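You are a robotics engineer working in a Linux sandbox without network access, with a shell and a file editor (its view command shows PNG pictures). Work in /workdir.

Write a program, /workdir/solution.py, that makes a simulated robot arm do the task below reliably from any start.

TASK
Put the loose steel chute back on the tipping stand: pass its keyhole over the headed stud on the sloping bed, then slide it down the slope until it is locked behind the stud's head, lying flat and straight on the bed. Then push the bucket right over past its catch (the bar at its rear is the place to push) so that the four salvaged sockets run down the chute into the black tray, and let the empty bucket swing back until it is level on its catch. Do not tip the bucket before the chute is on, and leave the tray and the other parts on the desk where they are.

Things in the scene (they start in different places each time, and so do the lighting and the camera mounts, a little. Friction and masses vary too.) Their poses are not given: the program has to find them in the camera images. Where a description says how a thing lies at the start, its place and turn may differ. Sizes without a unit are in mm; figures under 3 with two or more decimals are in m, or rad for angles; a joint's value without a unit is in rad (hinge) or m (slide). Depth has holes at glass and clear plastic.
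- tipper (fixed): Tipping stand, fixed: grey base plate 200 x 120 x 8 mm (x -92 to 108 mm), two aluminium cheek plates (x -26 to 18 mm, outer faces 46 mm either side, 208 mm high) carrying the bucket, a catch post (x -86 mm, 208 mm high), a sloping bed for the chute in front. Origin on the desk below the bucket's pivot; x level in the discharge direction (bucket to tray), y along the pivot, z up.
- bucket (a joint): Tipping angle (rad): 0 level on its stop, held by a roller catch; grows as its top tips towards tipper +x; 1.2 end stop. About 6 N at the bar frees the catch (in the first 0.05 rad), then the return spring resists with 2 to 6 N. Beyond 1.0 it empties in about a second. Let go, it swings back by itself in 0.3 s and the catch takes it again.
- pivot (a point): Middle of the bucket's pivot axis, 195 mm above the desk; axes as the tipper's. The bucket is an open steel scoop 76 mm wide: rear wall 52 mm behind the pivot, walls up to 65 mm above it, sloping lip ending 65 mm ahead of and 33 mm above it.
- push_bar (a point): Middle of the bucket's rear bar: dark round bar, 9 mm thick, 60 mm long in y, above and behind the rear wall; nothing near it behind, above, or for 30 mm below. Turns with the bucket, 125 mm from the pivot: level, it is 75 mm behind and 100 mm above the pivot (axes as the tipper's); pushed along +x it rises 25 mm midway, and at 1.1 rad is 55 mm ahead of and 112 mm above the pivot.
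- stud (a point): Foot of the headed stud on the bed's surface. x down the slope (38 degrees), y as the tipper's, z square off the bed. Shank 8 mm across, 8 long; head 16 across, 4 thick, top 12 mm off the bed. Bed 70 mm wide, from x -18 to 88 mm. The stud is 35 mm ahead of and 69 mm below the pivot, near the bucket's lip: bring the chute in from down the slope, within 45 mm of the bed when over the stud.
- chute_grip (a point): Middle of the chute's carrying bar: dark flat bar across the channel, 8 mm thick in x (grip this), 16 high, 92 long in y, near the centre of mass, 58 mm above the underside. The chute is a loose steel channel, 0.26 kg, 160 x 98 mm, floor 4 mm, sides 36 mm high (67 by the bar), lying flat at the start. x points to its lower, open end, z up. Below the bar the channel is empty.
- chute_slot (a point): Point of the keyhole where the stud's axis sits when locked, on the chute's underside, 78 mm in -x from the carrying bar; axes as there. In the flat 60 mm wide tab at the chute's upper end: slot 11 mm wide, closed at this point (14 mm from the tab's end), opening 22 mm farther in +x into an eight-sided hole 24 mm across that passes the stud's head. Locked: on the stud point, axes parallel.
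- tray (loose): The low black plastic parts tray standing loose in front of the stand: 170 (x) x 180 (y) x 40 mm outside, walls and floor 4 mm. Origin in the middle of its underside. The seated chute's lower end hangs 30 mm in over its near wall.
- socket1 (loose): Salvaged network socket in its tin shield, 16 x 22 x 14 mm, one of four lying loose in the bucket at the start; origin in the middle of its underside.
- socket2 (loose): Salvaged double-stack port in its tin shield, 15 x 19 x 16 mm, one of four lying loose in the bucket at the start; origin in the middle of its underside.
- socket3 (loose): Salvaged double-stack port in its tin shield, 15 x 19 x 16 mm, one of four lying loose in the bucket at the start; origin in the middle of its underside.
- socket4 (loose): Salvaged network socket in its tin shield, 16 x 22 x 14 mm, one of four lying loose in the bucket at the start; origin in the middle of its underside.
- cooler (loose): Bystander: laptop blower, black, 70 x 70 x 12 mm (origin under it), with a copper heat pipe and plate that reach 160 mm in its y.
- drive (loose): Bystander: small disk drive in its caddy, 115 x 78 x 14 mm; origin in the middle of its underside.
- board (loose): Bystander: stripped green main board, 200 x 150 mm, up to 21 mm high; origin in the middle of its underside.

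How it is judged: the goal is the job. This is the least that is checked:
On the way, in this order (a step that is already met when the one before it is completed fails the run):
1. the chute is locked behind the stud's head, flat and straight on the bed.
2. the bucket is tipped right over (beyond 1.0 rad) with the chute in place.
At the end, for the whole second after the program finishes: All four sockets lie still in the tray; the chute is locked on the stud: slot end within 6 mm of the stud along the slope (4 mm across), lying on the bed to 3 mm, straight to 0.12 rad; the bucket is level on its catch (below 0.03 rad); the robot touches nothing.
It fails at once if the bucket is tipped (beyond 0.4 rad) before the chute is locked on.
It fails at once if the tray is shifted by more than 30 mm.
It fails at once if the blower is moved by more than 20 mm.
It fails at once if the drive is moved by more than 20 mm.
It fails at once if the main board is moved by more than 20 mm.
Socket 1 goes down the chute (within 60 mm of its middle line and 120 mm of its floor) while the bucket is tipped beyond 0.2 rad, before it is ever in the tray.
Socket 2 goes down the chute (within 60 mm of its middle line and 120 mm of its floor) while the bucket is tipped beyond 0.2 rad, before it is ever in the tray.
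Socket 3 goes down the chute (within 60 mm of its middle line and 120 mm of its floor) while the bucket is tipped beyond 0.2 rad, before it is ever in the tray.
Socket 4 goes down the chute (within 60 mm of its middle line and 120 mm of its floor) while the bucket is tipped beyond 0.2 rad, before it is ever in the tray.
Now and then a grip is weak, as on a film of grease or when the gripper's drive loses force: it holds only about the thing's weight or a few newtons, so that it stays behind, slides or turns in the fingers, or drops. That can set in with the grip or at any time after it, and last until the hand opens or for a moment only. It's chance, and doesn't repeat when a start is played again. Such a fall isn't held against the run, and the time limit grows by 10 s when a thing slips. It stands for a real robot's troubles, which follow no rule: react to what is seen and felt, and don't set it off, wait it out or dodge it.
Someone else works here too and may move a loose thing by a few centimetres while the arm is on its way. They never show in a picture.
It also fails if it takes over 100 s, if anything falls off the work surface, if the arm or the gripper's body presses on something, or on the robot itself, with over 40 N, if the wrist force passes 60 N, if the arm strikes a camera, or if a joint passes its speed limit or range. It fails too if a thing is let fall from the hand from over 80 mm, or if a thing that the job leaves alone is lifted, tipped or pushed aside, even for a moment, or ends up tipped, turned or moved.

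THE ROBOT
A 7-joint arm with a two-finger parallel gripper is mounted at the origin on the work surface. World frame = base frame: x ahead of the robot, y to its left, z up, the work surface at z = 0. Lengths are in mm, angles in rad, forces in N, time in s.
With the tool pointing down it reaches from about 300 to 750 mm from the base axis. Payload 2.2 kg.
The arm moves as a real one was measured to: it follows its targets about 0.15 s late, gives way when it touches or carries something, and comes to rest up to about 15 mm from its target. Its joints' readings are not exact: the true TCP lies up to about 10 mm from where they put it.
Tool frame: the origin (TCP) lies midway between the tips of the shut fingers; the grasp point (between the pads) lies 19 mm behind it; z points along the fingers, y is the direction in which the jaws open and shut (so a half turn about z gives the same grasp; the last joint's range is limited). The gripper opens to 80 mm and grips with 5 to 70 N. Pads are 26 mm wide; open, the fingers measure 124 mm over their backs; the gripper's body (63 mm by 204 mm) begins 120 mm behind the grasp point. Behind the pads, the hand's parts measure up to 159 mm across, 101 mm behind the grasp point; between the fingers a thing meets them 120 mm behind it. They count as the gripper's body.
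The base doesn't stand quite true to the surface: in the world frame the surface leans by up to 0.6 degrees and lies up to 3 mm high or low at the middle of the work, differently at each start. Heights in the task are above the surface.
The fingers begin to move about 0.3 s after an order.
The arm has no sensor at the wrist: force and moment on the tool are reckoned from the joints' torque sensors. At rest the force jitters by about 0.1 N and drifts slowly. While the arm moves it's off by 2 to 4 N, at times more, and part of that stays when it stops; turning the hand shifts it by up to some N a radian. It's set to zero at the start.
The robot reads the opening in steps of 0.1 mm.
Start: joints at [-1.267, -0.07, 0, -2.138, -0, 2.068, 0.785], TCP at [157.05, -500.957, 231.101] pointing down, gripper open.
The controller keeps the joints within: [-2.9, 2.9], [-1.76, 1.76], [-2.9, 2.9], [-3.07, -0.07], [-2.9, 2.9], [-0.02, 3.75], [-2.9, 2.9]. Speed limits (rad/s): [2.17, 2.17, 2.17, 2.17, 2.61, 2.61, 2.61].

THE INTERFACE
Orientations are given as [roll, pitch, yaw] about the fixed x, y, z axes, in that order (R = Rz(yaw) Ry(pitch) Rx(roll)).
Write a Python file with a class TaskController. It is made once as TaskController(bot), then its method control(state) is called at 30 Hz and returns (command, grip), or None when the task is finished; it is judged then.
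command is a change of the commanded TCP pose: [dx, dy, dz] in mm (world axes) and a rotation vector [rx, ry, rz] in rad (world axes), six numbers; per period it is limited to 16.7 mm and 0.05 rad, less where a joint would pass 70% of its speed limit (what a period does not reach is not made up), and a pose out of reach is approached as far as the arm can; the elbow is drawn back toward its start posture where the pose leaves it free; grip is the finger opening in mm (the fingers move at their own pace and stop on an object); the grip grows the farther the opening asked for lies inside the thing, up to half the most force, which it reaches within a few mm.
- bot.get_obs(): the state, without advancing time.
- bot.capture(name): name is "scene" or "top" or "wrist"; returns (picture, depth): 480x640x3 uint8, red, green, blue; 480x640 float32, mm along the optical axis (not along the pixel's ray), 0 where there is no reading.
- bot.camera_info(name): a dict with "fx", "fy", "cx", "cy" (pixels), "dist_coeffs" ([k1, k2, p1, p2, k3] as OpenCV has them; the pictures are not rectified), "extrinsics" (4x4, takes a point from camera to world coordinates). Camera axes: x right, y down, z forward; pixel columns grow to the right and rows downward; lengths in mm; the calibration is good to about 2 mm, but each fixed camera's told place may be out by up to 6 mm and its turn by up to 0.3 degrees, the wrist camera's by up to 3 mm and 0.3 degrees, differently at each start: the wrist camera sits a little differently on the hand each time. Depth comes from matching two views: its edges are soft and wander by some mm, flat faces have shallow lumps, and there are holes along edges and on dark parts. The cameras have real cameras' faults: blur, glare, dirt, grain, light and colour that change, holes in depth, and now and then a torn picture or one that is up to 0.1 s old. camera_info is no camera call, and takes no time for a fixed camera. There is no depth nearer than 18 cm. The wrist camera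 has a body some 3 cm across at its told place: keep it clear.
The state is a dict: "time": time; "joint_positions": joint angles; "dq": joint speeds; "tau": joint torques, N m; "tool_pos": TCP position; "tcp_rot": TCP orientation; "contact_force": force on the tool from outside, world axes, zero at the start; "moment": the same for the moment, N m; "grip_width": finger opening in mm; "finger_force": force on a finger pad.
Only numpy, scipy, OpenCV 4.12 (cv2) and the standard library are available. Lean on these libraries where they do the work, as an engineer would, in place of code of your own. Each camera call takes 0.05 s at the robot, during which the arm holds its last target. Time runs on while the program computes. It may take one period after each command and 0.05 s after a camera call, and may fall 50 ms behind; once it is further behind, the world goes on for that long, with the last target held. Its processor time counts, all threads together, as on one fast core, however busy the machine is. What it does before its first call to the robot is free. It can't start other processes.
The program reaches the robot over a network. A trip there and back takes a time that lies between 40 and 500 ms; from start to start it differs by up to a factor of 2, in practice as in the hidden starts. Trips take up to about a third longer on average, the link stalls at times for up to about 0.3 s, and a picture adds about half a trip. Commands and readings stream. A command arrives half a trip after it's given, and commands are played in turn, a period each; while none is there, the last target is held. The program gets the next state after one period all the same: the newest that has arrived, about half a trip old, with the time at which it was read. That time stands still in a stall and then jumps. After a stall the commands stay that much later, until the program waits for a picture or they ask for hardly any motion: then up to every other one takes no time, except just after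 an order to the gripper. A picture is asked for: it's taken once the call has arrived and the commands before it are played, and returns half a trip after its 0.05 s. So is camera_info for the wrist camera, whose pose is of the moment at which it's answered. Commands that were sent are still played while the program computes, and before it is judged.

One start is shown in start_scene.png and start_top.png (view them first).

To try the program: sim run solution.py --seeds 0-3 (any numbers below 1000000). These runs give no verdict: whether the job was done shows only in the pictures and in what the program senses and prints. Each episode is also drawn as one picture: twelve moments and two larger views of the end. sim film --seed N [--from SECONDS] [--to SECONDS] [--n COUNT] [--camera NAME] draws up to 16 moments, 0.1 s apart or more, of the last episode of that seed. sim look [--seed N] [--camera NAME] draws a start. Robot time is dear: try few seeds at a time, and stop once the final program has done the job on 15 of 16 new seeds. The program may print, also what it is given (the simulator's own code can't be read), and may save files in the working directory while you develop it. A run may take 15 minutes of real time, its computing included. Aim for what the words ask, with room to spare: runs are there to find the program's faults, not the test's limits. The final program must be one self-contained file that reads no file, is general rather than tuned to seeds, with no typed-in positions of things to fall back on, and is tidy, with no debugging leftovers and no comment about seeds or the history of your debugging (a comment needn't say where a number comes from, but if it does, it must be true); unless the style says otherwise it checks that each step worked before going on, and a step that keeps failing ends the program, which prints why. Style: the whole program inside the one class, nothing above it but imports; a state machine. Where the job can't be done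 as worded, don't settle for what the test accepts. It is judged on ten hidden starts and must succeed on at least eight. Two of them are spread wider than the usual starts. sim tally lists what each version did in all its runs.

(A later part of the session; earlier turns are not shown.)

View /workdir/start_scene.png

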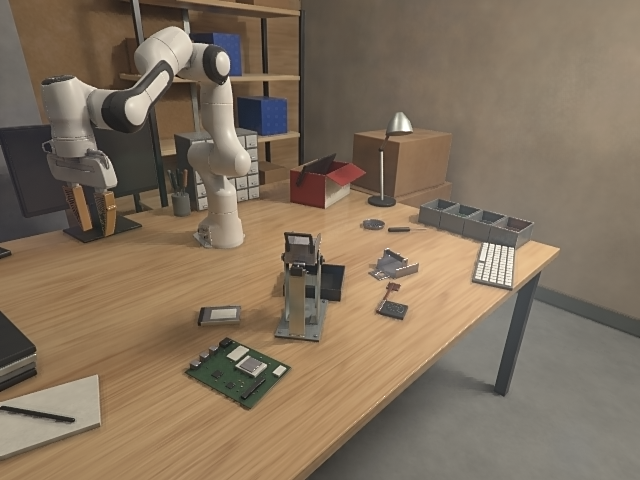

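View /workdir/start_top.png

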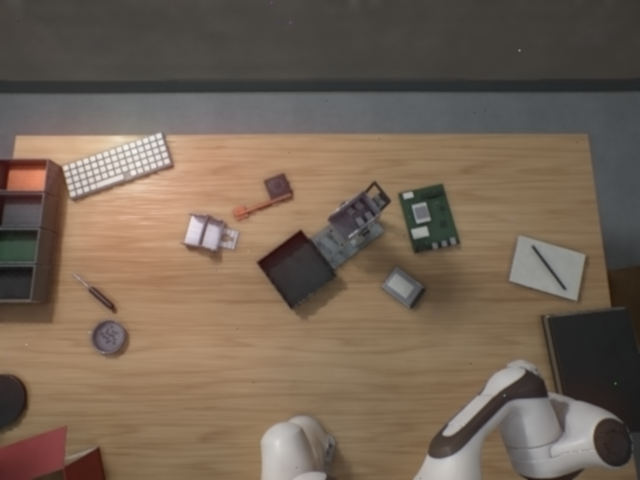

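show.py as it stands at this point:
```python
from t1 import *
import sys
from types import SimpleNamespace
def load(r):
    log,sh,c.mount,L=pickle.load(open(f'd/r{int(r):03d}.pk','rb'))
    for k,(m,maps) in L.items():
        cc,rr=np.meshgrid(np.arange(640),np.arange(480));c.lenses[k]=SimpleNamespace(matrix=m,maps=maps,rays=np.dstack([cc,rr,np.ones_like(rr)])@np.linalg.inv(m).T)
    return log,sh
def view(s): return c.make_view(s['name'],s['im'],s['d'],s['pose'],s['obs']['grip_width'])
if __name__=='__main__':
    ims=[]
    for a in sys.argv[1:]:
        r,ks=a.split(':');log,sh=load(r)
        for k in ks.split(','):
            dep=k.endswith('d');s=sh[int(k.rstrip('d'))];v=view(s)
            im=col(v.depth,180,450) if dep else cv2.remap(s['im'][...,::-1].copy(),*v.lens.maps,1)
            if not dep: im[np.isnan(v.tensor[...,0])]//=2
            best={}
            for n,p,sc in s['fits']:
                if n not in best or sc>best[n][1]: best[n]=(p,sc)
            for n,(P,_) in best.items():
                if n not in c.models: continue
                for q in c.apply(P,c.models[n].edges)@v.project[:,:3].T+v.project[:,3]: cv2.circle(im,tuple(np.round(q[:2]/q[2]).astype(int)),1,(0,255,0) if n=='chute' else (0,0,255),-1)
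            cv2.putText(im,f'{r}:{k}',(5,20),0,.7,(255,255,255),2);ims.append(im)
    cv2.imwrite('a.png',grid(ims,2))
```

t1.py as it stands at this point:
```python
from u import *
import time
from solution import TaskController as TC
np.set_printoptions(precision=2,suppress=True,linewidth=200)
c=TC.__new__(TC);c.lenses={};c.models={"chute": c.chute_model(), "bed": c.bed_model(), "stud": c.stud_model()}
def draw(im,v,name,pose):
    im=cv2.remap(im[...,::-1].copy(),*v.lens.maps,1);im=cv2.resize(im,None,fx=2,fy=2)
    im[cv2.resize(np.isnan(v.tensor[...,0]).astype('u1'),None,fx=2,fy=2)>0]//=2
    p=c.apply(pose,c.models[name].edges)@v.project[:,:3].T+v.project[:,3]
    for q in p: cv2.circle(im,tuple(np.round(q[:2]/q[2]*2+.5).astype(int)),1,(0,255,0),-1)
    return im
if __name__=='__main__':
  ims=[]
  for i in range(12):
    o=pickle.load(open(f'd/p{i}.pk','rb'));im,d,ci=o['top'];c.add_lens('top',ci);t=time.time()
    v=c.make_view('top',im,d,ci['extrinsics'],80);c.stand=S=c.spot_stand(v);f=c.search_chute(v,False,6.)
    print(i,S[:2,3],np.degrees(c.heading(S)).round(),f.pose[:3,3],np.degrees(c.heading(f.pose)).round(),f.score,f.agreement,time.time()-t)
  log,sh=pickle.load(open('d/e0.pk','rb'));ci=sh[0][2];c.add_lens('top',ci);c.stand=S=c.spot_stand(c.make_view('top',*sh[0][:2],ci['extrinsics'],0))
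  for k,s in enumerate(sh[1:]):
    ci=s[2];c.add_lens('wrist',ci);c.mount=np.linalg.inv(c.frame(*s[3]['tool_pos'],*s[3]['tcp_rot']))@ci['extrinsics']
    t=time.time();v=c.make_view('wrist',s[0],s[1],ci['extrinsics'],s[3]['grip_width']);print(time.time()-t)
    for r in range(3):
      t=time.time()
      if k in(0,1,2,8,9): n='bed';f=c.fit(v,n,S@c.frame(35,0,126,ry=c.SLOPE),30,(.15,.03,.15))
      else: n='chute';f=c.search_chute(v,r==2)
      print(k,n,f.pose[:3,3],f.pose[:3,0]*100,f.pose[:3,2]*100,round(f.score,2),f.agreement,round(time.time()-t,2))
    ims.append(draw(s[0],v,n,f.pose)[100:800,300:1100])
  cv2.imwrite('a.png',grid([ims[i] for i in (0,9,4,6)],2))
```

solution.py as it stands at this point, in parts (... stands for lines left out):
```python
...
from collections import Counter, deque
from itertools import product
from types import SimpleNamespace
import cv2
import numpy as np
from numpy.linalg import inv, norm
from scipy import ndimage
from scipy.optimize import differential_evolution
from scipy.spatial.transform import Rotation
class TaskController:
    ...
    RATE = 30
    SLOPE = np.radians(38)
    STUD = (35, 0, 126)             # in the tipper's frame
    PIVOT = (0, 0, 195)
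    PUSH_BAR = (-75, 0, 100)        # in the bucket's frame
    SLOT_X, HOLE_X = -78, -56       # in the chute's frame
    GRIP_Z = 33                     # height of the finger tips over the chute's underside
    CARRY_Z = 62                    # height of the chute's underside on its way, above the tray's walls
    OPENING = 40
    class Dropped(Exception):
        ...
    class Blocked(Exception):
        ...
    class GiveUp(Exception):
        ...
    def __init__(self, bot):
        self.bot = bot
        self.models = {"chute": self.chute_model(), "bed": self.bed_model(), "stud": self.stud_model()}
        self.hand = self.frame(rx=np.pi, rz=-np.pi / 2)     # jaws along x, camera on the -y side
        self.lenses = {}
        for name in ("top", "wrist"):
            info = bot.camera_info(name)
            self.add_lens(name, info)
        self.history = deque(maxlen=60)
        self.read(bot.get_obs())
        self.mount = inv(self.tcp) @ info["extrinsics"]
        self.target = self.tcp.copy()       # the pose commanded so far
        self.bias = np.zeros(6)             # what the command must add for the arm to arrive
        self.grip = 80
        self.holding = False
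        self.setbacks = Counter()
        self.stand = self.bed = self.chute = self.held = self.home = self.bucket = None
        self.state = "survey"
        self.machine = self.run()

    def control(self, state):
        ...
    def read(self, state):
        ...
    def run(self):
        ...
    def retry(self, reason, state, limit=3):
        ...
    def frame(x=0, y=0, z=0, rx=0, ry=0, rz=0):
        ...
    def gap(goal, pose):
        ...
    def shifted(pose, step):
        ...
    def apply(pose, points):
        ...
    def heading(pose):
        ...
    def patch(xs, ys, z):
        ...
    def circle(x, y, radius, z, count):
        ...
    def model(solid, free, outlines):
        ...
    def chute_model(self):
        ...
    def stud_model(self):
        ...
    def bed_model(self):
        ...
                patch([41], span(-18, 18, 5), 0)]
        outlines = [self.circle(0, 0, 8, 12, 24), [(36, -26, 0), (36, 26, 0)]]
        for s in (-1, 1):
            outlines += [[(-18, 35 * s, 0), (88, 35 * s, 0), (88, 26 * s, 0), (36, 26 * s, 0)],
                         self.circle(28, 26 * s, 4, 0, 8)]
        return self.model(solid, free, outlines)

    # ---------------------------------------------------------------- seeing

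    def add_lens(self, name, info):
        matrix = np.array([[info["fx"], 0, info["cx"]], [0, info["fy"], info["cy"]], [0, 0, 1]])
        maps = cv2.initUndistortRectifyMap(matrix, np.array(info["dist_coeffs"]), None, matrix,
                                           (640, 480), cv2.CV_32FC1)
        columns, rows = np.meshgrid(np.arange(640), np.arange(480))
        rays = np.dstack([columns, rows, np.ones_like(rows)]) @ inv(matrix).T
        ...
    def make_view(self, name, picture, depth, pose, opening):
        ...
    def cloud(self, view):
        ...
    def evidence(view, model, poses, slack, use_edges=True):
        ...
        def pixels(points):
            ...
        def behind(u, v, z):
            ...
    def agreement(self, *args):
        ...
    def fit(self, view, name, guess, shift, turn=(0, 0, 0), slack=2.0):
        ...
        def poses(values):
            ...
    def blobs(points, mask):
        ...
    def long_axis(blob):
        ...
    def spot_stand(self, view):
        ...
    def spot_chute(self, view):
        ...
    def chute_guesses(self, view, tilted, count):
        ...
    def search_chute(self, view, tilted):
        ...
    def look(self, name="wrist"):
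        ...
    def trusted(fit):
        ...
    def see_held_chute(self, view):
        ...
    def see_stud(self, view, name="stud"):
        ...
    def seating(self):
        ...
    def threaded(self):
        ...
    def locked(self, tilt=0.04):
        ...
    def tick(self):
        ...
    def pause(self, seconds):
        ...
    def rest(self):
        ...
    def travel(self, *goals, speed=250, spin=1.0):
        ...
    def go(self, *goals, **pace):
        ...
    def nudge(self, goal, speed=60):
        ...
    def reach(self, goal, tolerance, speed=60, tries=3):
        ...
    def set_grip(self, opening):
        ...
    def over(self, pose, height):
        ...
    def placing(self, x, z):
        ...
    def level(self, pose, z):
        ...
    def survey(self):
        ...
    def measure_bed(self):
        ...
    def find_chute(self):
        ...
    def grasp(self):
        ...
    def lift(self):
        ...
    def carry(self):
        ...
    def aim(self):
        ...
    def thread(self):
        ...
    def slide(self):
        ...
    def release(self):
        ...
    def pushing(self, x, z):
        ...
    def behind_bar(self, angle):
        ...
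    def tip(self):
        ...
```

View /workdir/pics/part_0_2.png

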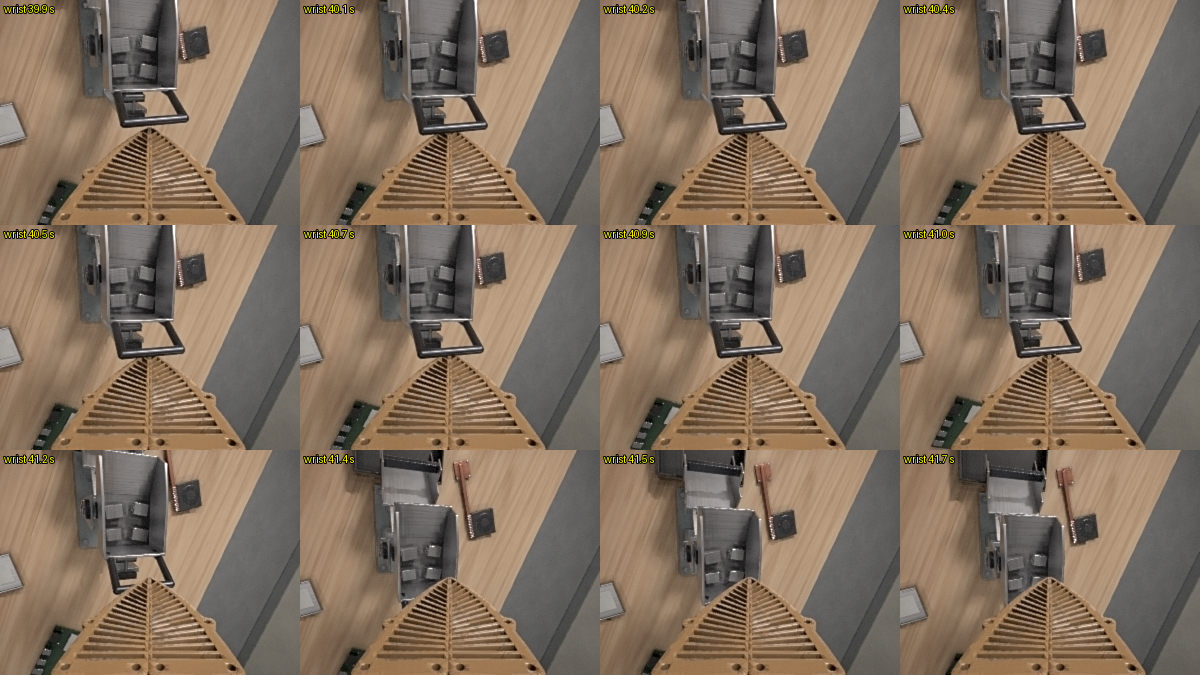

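```bash
cd /workdir; python3 - <<'E'
s=open('solution.py').read()
s=s.replace('''    # ---------------------------------------------------------------- seeing
''','''    def bucket_model(self):
        patch, span = self.patch, np.linspace
        across = span(-27, 27, 5)
        solid = [patch([-42, -28, -14, 0, 12], across, 10), patch([-75], span(-27, 27, 16), 104)]
        solid += [patch([x], across, 10 + (x - 18) * 23 / 47) for x in (26, 37, 48, 58)]
        free = [patch([-86, -64], span(-16, 16, 6), 100), patch([-75], [-42, 42], 100),
                patch(span(-45, 10, 5), [-46, 46], 65), patch([-43], across, 65), patch([72], across, 33)]
        outlines = [[(15, -38, 65), (-52, -38, 65), (-52, 38, 65), (15, 38, 65)], [(65, -38, 33), (65, 38, 33)],
                    [(-79.5, -28, 100), (-79.5, 28, 100)], [(-70.5, -22, 100), (-70.5, 22, 100)]]
        return self.model(solid, free, outlines)

    # ---------------------------------------------------------------- seeing
''').replace('''"stud": self.stud_model()}''','''"stud": self.stud_model(),
                       "bucket": self.bucket_model()}''')
open('solution.py','w').write(s)
E
sed -i 's/"stud": c.stud_model()}/"stud": c.stud_model(),"bucket":c.bucket_model()}/' t1.py
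cat > t4.py <<'E'
from show import *
from scipy.spatial.transform import Rotation as Rot
log,sh=load(2);ims=[]
for k in (13,14,17,18):
  s=sh[k];v=view(s);G=s['stand']@c.frame(z=195)
  for r in range(2):
    f=c.fit(v,'bucket',G,18,(.03,.1,.06));d=np.linalg.inv(G)@f.pose;print(k,d[:3,3],Rot.from_matrix(d[:3,:3]).as_rotvec()*100,f.agreement)
  ims.append(draw(s['im'],v,'bucket',f.pose)[:600,300:900])
cv2.imwrite('a.png',grid(ims,2))
E
python3 t4.py
cat solution.py dbg.py > ex.py; cat >> ex.py <<'E'
_C=TaskController
class TaskController(_C):
    def survey(s):
        yield from s.tick()
        s.stand=s.spot_stand(s.look('top'));s.grip=0
        yield from s.go(s.frame(330,-330,390,np.pi,0,-.6),s.pushing(-90,160))
        for i in range(2):
            f=s.fit(s.look(),'bucket',s.stand@s.frame(z=195),25,(.03,.04,.15));s.stand=f.pose@s.frame(z=-195)
        yield from s.go(s.pushing(-112,76),speed=120)
        yield from s.reach(s.pushing(-100,76),2)
        for k in range(1,9):
            yield from s.travel(s.pushing(-100+5*k,76+max(0,k-2)*2),speed=40);yield from s.rest()
            s.fit(s.look(),'bucket',s.stand@s.frame(z=195),6,(0,.4,0))
            if norm(s.obs['contact_force'])>20: break
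        return 'done'
E
sim run ex.py --seeds 2-2; cat d/r003.txt
```

View /workdir/a.png

```text
13 [-8.34  0.23 -0.66] [ 0.57 -1.01 -2.07] [0.87 1.   0.47]
13 [-10.15  -1.88  -1.33] [ 2.96  0.43 -1.21] [0.87 1.   0.52]
14 [-4.58 -5.54 -0.34] [ 1.09 -1.18 -1.49] [0.89 1.   0.38]
14 [-6.12 -2.69 -0.12] [ 1.62 -0.86 -2.89] [0.92 1.   0.38]
17 [-8.33  1.56  0.09] [ 1.99 -0.97 -2.22] [0.88 1.   0.45]
17 [-9.18 -1.29 -0.46] [ 2.99 -0.56 -0.45] [0.87 1.   0.5 ]
18 [-12.85  -1.07   1.08] [ 2.71  3.83 -2.2 ] [0.86 1.   0.71]
18 [-12.77  -1.86   0.76] [ 1.5   3.17 -1.41] [0.87 1.   0.71]
seed 2: ran (18.17 s, 0.17 s of it while the program computed)
  peaks (forces smoothed over 0.04 s; joint_speed as a share of its limit): {'wrist_N': 17.71, 'joint_speed': 0.35}
  printed:
    Done: the chute is locked on, the bucket is empty and level.
    /workdir/d/r003 end 16.5
seed 2 drawn, picture: /workdir/pics/film_17_2.png
1 run
0.1 == survey
0.4 look 0
5.1  rest 0.5 err(tool) [ 0.3 -6.8  1. ] [17.8 -4.9 16.4] F [ 0.9 -1.2 -0. ] w 0.5 ff 0.0 q [-0.3 -0.1  0.1 -1.9  0.2  2.1 -1.4]
5.4 look 1
5.4    fit bucket [-16.8   1.9   3.4] [-21.7   0.4  39.4] [ 91 100  53]
5.7 look 2
5.7    fit bucket [-0.9  0.4 -0.3] [9.  8.2 2.3] [ 88 100  53]
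7.4  rest 0.4 err(tool) [ 2.2 -4.7 -0. ] [28.5 11.3 12.7] F [ 2.3 -2.8 -1.6] w 0.5 ff 0.0 q [-0.3  0.   0.  -2.   0.2  2.2 -1.6]
8.3  rest 0.6 err(tool) [-2.7  1.7  2.2] [2.1 3.4 0.4] F [ 0.9 -1.9 -0.5] w 0.5 ff 0.0 q [-0.3  0.   0.  -2.   0.2  2.3 -1.6]
9.1  rest 0.6 err(tool) [-0.6 -0.7 -0.2] [-0.2  0.6  0.4] F [ 0.4 -0.9  0.1] w 0.5 ff 0.0 q [-0.3 -0.   0.  -2.   0.2  2.3 -1.6]
9.9  rest 0.5 err(tool) [-0.3 -0.2  0.1] [-1.   1.4 -6.5] F [ 0.5 -1.9 -0.7] w 0.5 ff 0.0 q [-0.3 -0.   0.  -2.   0.2  2.3 -1.6]
10.2 look 3
10.2    fit bucket [ 0.3 -2.9  0.4] [ 0.  12.3 -0. ] [ 91 100  41]
11.0  rest 0.5 err(tool) [-0.3 -0.2  0.1] [ -1.7   2.1 -12.3] F [-0.3 -1.5  0.1] w 0.5 ff 0.0 q [-0.3 -0.   0.  -2.1  0.2  2.3 -1.6]
11.3 look 4
11.3    fit bucket [4.1 0.5 0.6] [ -0.  -15.5  -0. ] [ 92 100  39]
12.0  rest 0.4 err(tool) [-3.1  0.2  0.9] [ -5.8  -1.1 -16.2] F [-2.2 -1.1  0.1] w 0.5 ff 0.9 q [-0.3 -0.   0.  -2.1  0.2  2.3 -1.6]
12.2 look 5
12.2    fit bucket [4.1 0.4 0.7] [ -0.  -13.6  -0. ] [ 92 100  38]
12.8  rest 0.3 err(tool) [-7.3  0.1  1.9] [ -9.2  -4.3 -17.8] F [-4.8 -1.9  1.5] w 0.5 ff 2.2 q [-0.3 -0.   0.  -2.1  0.2  2.3 -1.6]
13.1 look 6
13.1    fit bucket [4.1 0.4 0.8] [-0.  -5.8 -0. ] [ 95 100  38]
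13.7  rest 0.3 err(tool) [-11.6  -0.2   3.4] [-13.2  -8.4 -19.3] F [-7.6 -2.6  3.3] w 0.5 ff 3.7 q [-0.3 -0.   0.  -2.1  0.2  2.3 -1.6]
14.0 look 7
14.0    fit bucket [ 0.7 -0.   0.8] [ 0. 26. -0.] [ 94 100  37]
14.6  rest 0.3 err(tool) [-16.2  -0.5   4.9] [-16.3 -13.5 -22.1] F [-10.3  -3.    5.3] w 0.5 ff 5.2 q [-0.3 -0.   0.  -2.1  0.2  2.3 -1.6]
14.9 look 8
14.9    fit bucket [1.2 0.2 0.7] [ 0.  23.4 -0. ] [ 95 100  40]
15.6  rest 0.4 err(tool) [-20.6  -0.5   5.3] [-17.8 -21.7 -28.1] F [-11.7  -2.6   5.7] w 0.5 ff 6.4 q [-0.3 -0.1  0.  -2.1  0.2  2.3 -1.6]
15.9 look 9
15.9    fit bucket [ 0.9 -0.   0.7] [ 0.  35.2 -0. ] [ 94 100  40]
16.5  rest 0.3 err(tool) [-25.3  -0.9   6.9] [-16.8 -29.8 -29.1] F [-14.7  -2.7   8. ] w 0.5 ff 7.7 q [-0.3 -0.1  0.  -2.1  0.2  2.3 -1.6]
16.8 look 10
16.8    fit bucket [ 4.2 -3.3  1.5] [ 0.  21.9 -0. ] [ 95 100  36]
16.8 == done
```

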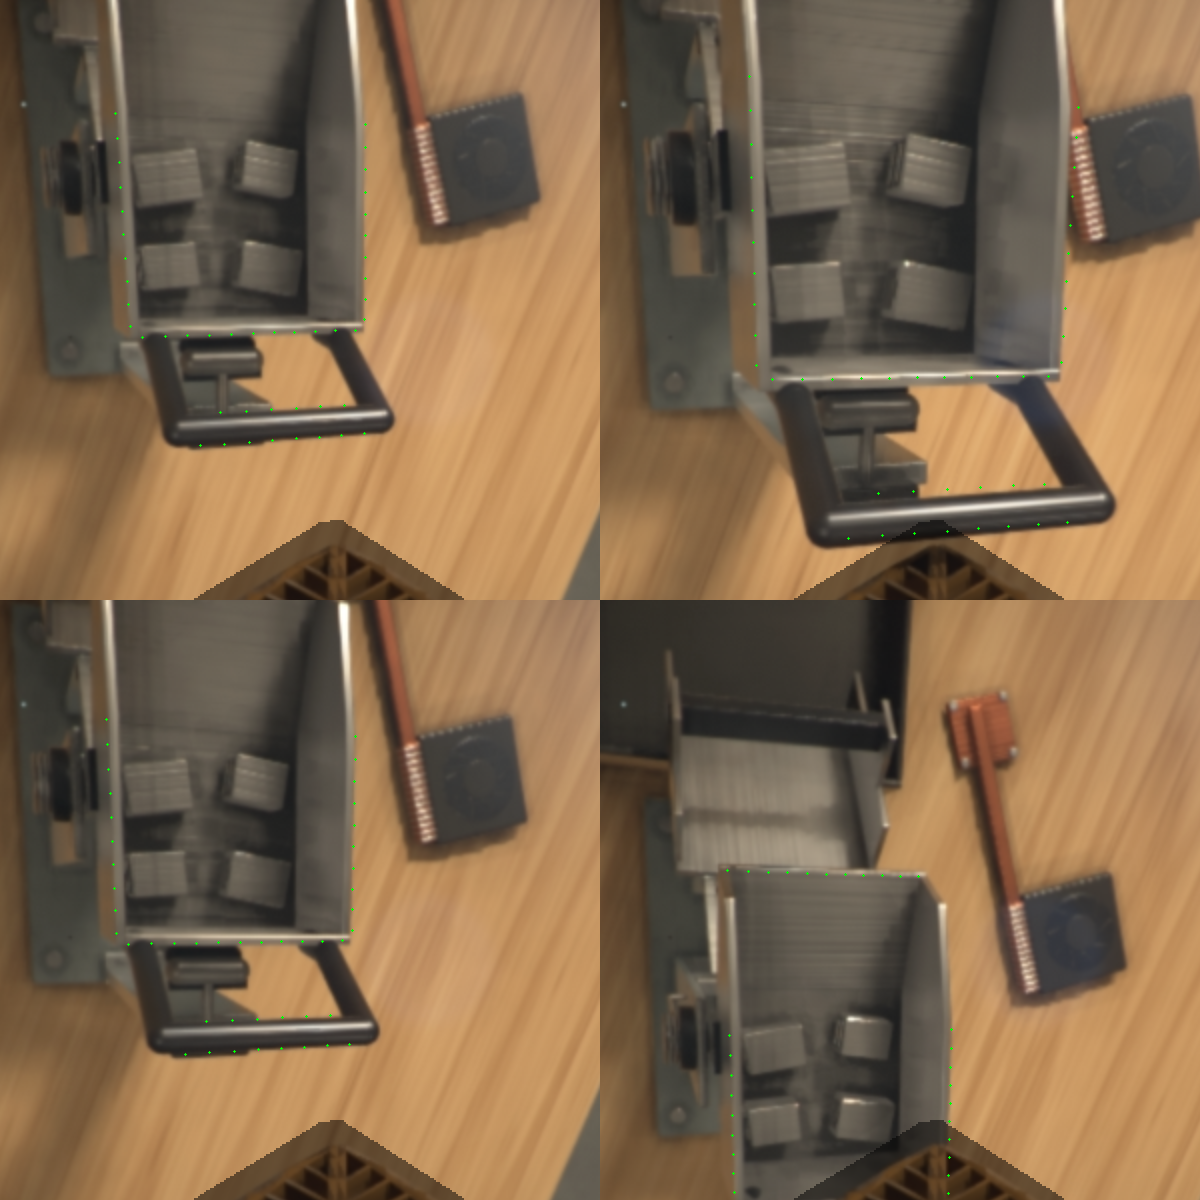

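```bash
cd /workdir; python3 - <<'E'
s=open('solution.py').read()
s=s.replace('''[[(15, -38, 65), (-52, -38, 65), (-52, 38, 65), (15, 38, 65)], [(65, -38, 33), (65, 38, 33)],
''','''[[(15, -38, 65), (-52, -38, 65), (-52, 38, 65), (15, 38, 65)], [(65, -38, 33), (65, 38, 33)],
                    [(15, -35, 65), (-49, -35, 65), (-49, 35, 65), (15, 35, 65)],
''').replace("10 + (x - 18) * 23 / 47","10 + (x - 20) * 23 / 45")
open('solution.py','w').write(s)
E
python3 t4.py
cat solution.py dbg.py > ex.py; cat >> ex.py <<'E'
_C=TaskController
class TaskController(_C):
    def pushing(self,x,z): return self.stand @ self.frame(x, 0, z+195, rx=np.pi)
    def survey(s):
        yield from s.tick()
        s.stand=s.spot_stand(s.look('top'));s.grip=0
        yield from s.go(s.frame(330,-330,390,np.pi,0,-.6),s.pushing(-90,160))
        for i in range(2):
            f=s.fit(s.look(),'bucket',s.stand@s.frame(z=195),25,(.03,.04,.15));s.stand=f.pose@s.frame(z=-195)
        yield from s.go(s.pushing(-112,76),speed=120)
        yield from s.reach(s.pushing(-100,76),2)
        for k in range(1,9):
            yield from s.travel(s.pushing(-100+7*k,76+max(0,k-1)*1),speed=40);yield from s.rest()
            f=s.fit(s.look(),'bucket',s.stand@s.frame(z=195),3,(0,.4,0))
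            if norm(s.obs['contact_force'])>27 or (inv(s.stand)@f.pose)[0,2]>.15: break
        return 'done'
E
sim run ex.py --seeds 4-4; cat d/r004.txt
```

```text
13 [-8.99 -1.69 -0.57] [ 2.94 -0.54 -2.11] [0.9  1.   0.57]
13 [-9.17 -1.69 -0.67] [ 2.92 -0.42 -2.09] [0.9  1.   0.58]
14 [-8.27 -1.12 -0.24] [ 2.97  0.12 -1.82] [0.88 1.   0.57]
14 [-8.7  -1.23 -0.64] [ 3.    0.54 -1.48] [0.87 1.   0.59]
17 [-9.14 -1.44 -0.37] [ 2.94 -0.53 -1.29] [0.88 1.   0.58]
17 [-9.46 -1.4  -0.58] [ 2.97 -0.12 -1.45] [0.89 1.   0.58]
18 [-12.73  -1.95   0.82] [ 1.29  2.86 -1.39] [0.88 1.   0.65]
18 [-9.59 -0.67  1.8 ] [ 3.    2.39 -1.32] [0.92 1.   0.62]
seed 4: ran (19.71 s, 0.07 s of it while the program computed)
  peaks (forces smoothed over 0.04 s; joint_speed as a share of its limit): {'wrist_N': 24.76, 'joint_speed': 0.32}
  printed:
    Done: the chute is locked on, the bucket is empty and level.
    /workdir/d/r004 end 18.0
seed 4 drawn, picture: /workdir/pics/film_18_4.png
1 run
0.1 == survey
0.4 look 0
5.4  rest 0.7 err(tool) [1.6 3.2 2. ] [-22.4   3.6  19.5] F [1.8 5.9 0.1] w 0.5 ff 0.0 q [-0.5  0.2  0.2 -1.5 -0.   1.7 -1.5]
5.7 look 1
5.7    fit bucket [-20.4  -5.9   3.2] [-10.9  23.  -59.1] [ 83 100  73]
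6.0 look 2
6.0    fit bucket [ 0.5 -0.9  0.2] [-10.   -3.7   1.2] [ 84 100  74]
7.7  rest 0.4 err(tool) [ 3.5 -2.9 -0.2] [14.2 22.5  8.3] F [2.  6.  0.5] w 0.5 ff 0.0 q [-0.5  0.3  0.1 -1.5 -0.   1.8 -1.5]
8.8  rest 0.8 err(tool) [-2.3  2.4  1.9] [ 2.4  3.  -4.9] F [1.6 6.7 0.7] w 0.5 ff 0.0 q [-0.5  0.3  0.1 -1.6 -0.   1.9 -1.5]
9.7  rest 0.8 err(tool) [-0.8 -0.7  0. ] [ 3.3 -3.2 -4. ] F [ 0.8  6.2 -0.4] w 0.5 ff 0.0 q [-0.5  0.3  0.1 -1.6 -0.   1.9 -1.5]
10.7  rest 0.7 err(tool) [-1.4 -1.3 -0. ] [  5.5  -5.1 -11. ] F [ 1.6  5.  -0.8] w 0.5 ff 0.0 q [-0.4  0.2  0.1 -1.6 -0.   1.9 -1.5]
11.1 look 3
11.1    fit bucket [ 0.7  0.  -0. ] [ 0.  17.6 -0. ] [ 90 100  57]
11.8  rest 0.4 err(tool) [-4.6 -0.4  0.2] [  2.8 -10.3 -16.5] F [-0.5  6.4  0.6] w 0.5 ff 1.0 q [-0.4  0.2  0.  -1.7 -0.   1.9 -1.5]
12.1 look 4
12.1    fit bucket [0.9 0.  0.3] [ 0.  17.4 -0. ] [ 92 100  57]
12.8  rest 0.4 err(tool) [-10.6  -0.1   0.4] [ -2.8 -17.9 -18.2] F [-4.4  6.1  1.4] w 0.5 ff 2.8 q [-0.4  0.2  0.  -1.7 -0.   1.9 -1.5]
13.1 look 5
13.1    fit bucket [ 1.8 -0.3  0.5] [ 0. 14. -0.] [ 90 100  57]
13.9  rest 0.4 err(tool) [-16.8   0.2   0.9] [ -8.9 -25.6 -19.7] F [-7.9  6.   2.4] w 0.5 ff 4.8 q [-0.4  0.2  0.  -1.7 -0.   1.9 -1.5]
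14.2 look 6
14.2    fit bucket [ 1.2 -0.3  0.3] [ 0.  29.9  0. ] [ 94 100  58]
14.9  rest 0.3 err(tool) [-23.5   0.4   1.4] [-10.8 -37.5 -21.7] F [-11.9   6.    3.5] w 0.5 ff 6.6 q [-0.4  0.2  0.  -1.7 -0.   2.  -1.5]
15.2 look 7
15.2    fit bucket [ 1.9 -0.4  0.6] [ 0.  27.9  0. ] [ 91 100  57]
15.9  rest 0.3 err(tool) [-29.8   0.5   1.6] [-11.8 -49.7 -21.9] F [-15.4   5.8   3.8] w 0.5 ff 8.2 q [-0.4  0.2  0.  -1.7 -0.   2.  -1.5]
16.3 look 8
16.3    fit bucket [ 1.5 -0.5  0.6] [ 0.  43.4 -0. ] [ 88 100  56]
17.0  rest 0.3 err(tool) [-36.5   0.7   2.2] [-12.9 -62.2 -22. ] F [-19.2   5.    5.4] w 0.5 ff 10.0 q [-0.4  0.2  0.  -1.7 -0.   2.  -1.5]
17.3 look 9
17.3    fit bucket [ 2.1 -0.7  0.7] [ 0.  39.1  0. ] [ 92 100  57]
18.0  rest 0.3 err(tool) [-43.2   0.9   2.7] [-13.9 -74.6 -22. ] F [-22.4   5.5   6.5] w 0.5 ff 11.7 q [-0.4  0.2  0.  -1.7 -0.1  2.  -1.5]
18.3 look 10
18.3    fit bucket [ 3.  -0.8  1.2] [ 0.  33.9  0. ] [ 92 100  58]
18.3 == done
```

```bash
cd /workdir; cat > fk.py <<'E'
import numpy as np
A=[0,0,0,.0825,-.0825,0,.088];D=[.333,0,.316,0,.384,0,0];AL=np.array([0,-1,1,1,-1,1,1])*np.pi/2
def fk(q):
    T=np.eye(4);F=[]
    for a,d,al,t in zip(A,D,AL,q):
        ca,sa,ct,st=np.cos(al),np.sin(al),np.cos(t),np.sin(t)
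        T=T@np.array([[ct,-st,0,a],[st*ca,ct*ca,-sa,-d*sa],[st*sa,ct*sa,ca,d*ca],[0,0,0,1]]);F.append(T)
    return F
def jac(q,p):
    return np.array([np.r_[np.cross(T[:3,2],p-T[:3,3]),T[:3,2]] for T in fk(q)]).T
E
python3 - <<'E'
from show import *
from fk import *
log,sh=load(4);S=sh[-1]['stand'];R=S[:3,:3]
st=log[0][0];T=fk(st['joint_positions'])[-1];print(T[:3,:3].T@(st['tool_pos']/1e3-T[:3,3])*1e3)
def at(t): return min((l[0] for l in log),key=lambda s:abs(s['time']-t))
a=at(10.7)
for t in (11.8,12.8,13.9,14.9,15.9,17,18):
    b=at(t);J=jac(b['joint_positions'],b['tool_pos']/1e3);w=-np.linalg.lstsq(J.T,b['tau']-a['tau'],rcond=None)[0]
    print(t,c.apply(np.linalg.inv(S),b['tool_pos'])-[0,0,195],(b['contact_force']-a['contact_force'])@R,(b['moment']-a['moment'])@R,w[:3]@R,w[3:]@R)
E
python3 show.py 4:3,10; sim film --seed 4 --from 11 --to 18 --n 2 --camera scene
```

View /workdir/a.png

```text
[ -0.   -0.  312.3]
11.8 [-90.57   0.45  76.87] [-2.07 -1.1  -1.69] [-0.16  0.55  0.04] [-0.79 -0.18 -1.63] [-0.42  0.17  0.21]
12.8 [-89.64   0.16  77.55] [-5.89 -0.77 -2.07] [-0.06  1.63  0.04] [-4.48  1.25 -1.86] [-1.03 -0.27  0.37]
13.9 [-88.84  -0.2   78.14] [-9.4  -0.76 -3.15] [0.03 2.68 0.09] [-7.46  2.39 -2.99] [-1.77 -0.61  0.59]
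14.9 [-88.53  -0.39  78.62] [-13.38  -0.79  -4.29] [0.03 3.77 0.1 ] [-11.01   2.79  -3.71] [-1.87 -0.61  0.65]
15.9 [-87.79  -0.53  79.4 ] [-16.9   -0.56  -4.57] [0.04 4.76 0.09] [-13.6    3.99  -3.96] [-2.26 -0.41  0.71]
17 [-87.45  -0.71  79.85] [-20.68   0.23  -6.2 ] [0.17 5.74 0.05] [-17.1    5.06  -5.23] [-2.29 -0.48  0.66]
18 [-87.17  -0.86  80.29] [-23.91  -0.24  -7.24] [0.06 6.68 0.1 ] [-19.7    5.29  -6.22] [-2.53 -0.4   0.81]
picture: /workdir/pics/part_1_4.png
```

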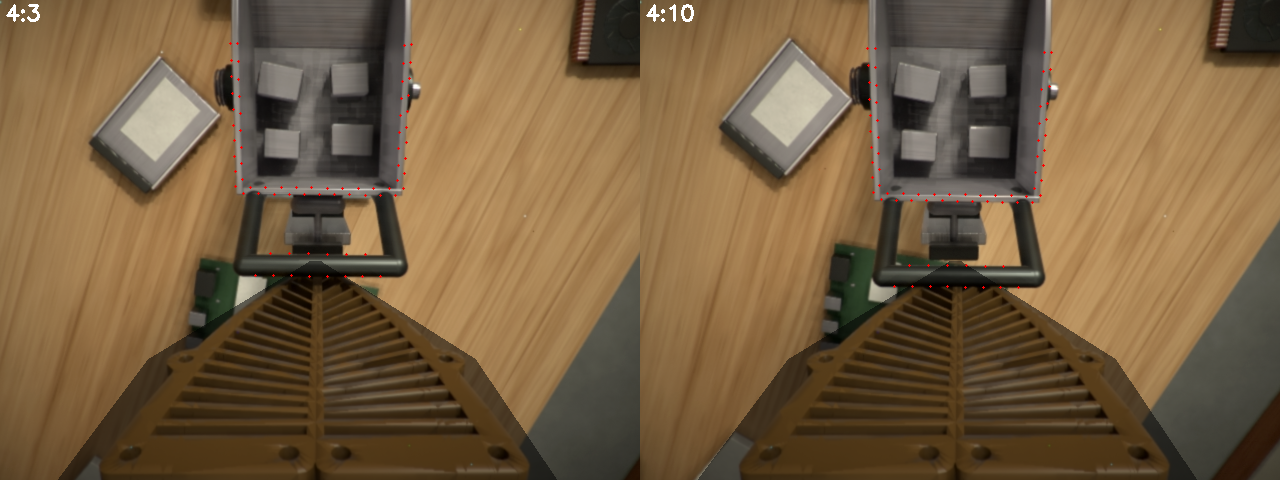

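```bash
cd /workdir; python3 - <<'E'
from show import *
from fk import *
for r,t0,ts in ((4,10.7,(13.9,15.9,18)),(3,11.0,(13.7,16.5)),(2,39.3,(40.6,41.0))):
  log,sh=load(r);S=sh[-1]['stand'];R=S[:3,:3]
  def at(t): return min((l[0] for l in log),key=lambda s:abs(s['time']-t))
  a=at(t0)
  for t in ts:
    b=at(t);q=b['joint_positions'];z=fk(q)[-1][:3,2];J=jac(q,b['tool_pos']/1e3-.02*z);F=b['contact_force']-a['contact_force']
    print(r,t,'dtau',b['tau']-a['tau'],'pure force',-J[:3].T@F,'dq',(q-a['joint_positions']))
E
```

```text
4 13.9 dtau [ 3.81 -0.82  3.63 -0.65  0.47 -1.62  0.55] pure force [ 4.03 -1.63  4.   -0.87  1.53 -1.7  -0.  ] dq [ 0.03 -0.03 -0.02 -0.05 -0.    0.04 -0.  ]
4 15.9 dtau [ 7.29 -0.71  7.02 -1.74  1.75 -2.88  0.59] pure force [ 7.61 -2.29  7.56 -1.85  2.85 -2.88 -0.  ] dq [ 0.04 -0.05 -0.03 -0.08 -0.02  0.07  0.01]
4 18 dtau [10.65 -1.72 10.26 -1.93  2.92 -3.66  0.61] pure force [11.01 -3.77 10.96 -2.04  4.04 -3.69 -0.  ] dq [ 0.05 -0.07 -0.03 -0.1  -0.03  0.09  0.03]
3 13.7 dtau [ 3.76 -1.24  3.18  0.17 -0.14 -0.99  0.24] pure force [ 3.73 -1.87  3.71  0.22  0.95 -1.01 -0.  ] dq [ 0.01 -0.02  0.   -0.02 -0.    0.02  0.  ]
3 16.5 dtau [ 6.94 -3.26  5.56  0.67  0.5  -2.09  0.75] pure force [ 6.84 -4.41  6.79  0.76  1.7  -1.92 -0.  ] dq [ 0.02 -0.03 -0.   -0.04 -0.02  0.04  0.01]
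2 40.6 dtau [ 7.58 -4.1   7.59  1.02  0.56 -2.22  1.07] pure force [ 7.72 -4.99  7.72  1.43  2.   -1.79 -0.  ] dq [-0.07 -0.04  0.09 -0.04 -0.02  0.04  0.01]
2 41.0 dtau [12.37 -5.53 12.24  0.63  1.9  -3.47  1.16] pure force [12.31 -6.67 12.27  0.81  2.99 -3.16 -0.  ] dq [-0.08 -0.07  0.12 -0.06 -0.06  0.06  0.05]
```

```bash
cd /workdir; python3 - <<'E'
from show import *
log,sh=load(4);ims=[]
for k in (3,6,10):
    s=sh[k];v=view(s);S=sh[-1]['stand'];p=c.apply(np.linalg.inv(S@c.frame(z=195)),c.cloud(v)).reshape(-1,3);p=p[np.isfinite(p[:,0])]
    a=np.zeros((500,700,3),'u1')
    m=(abs(p[:,0]+25)<74)&(p[:,2]>-14)&(p[:,2]<110)&(abs(p[:,1])<14);p=p[m];p=p[np.argsort(p[:,2])]
    a[(440-p[:,2]*4).astype(int),(400+p[:,0]*4).astype(int)]=(0,255,0)
    for x in range(0,700,40):
        for y in range(0,500,40): cv2.circle(a,(x,y),3 if x==400 or y==440 else 1,(255,255,255),-1)
    ims+=[a,cv2.convertScaleAbs(cv2.resize(s['im'][170:295,230:405,::-1],(700,500),interpolation=2),alpha=1.6)]
cv2.imwrite('b.png',grid(ims,2))
E
```

View /workdir/b.png

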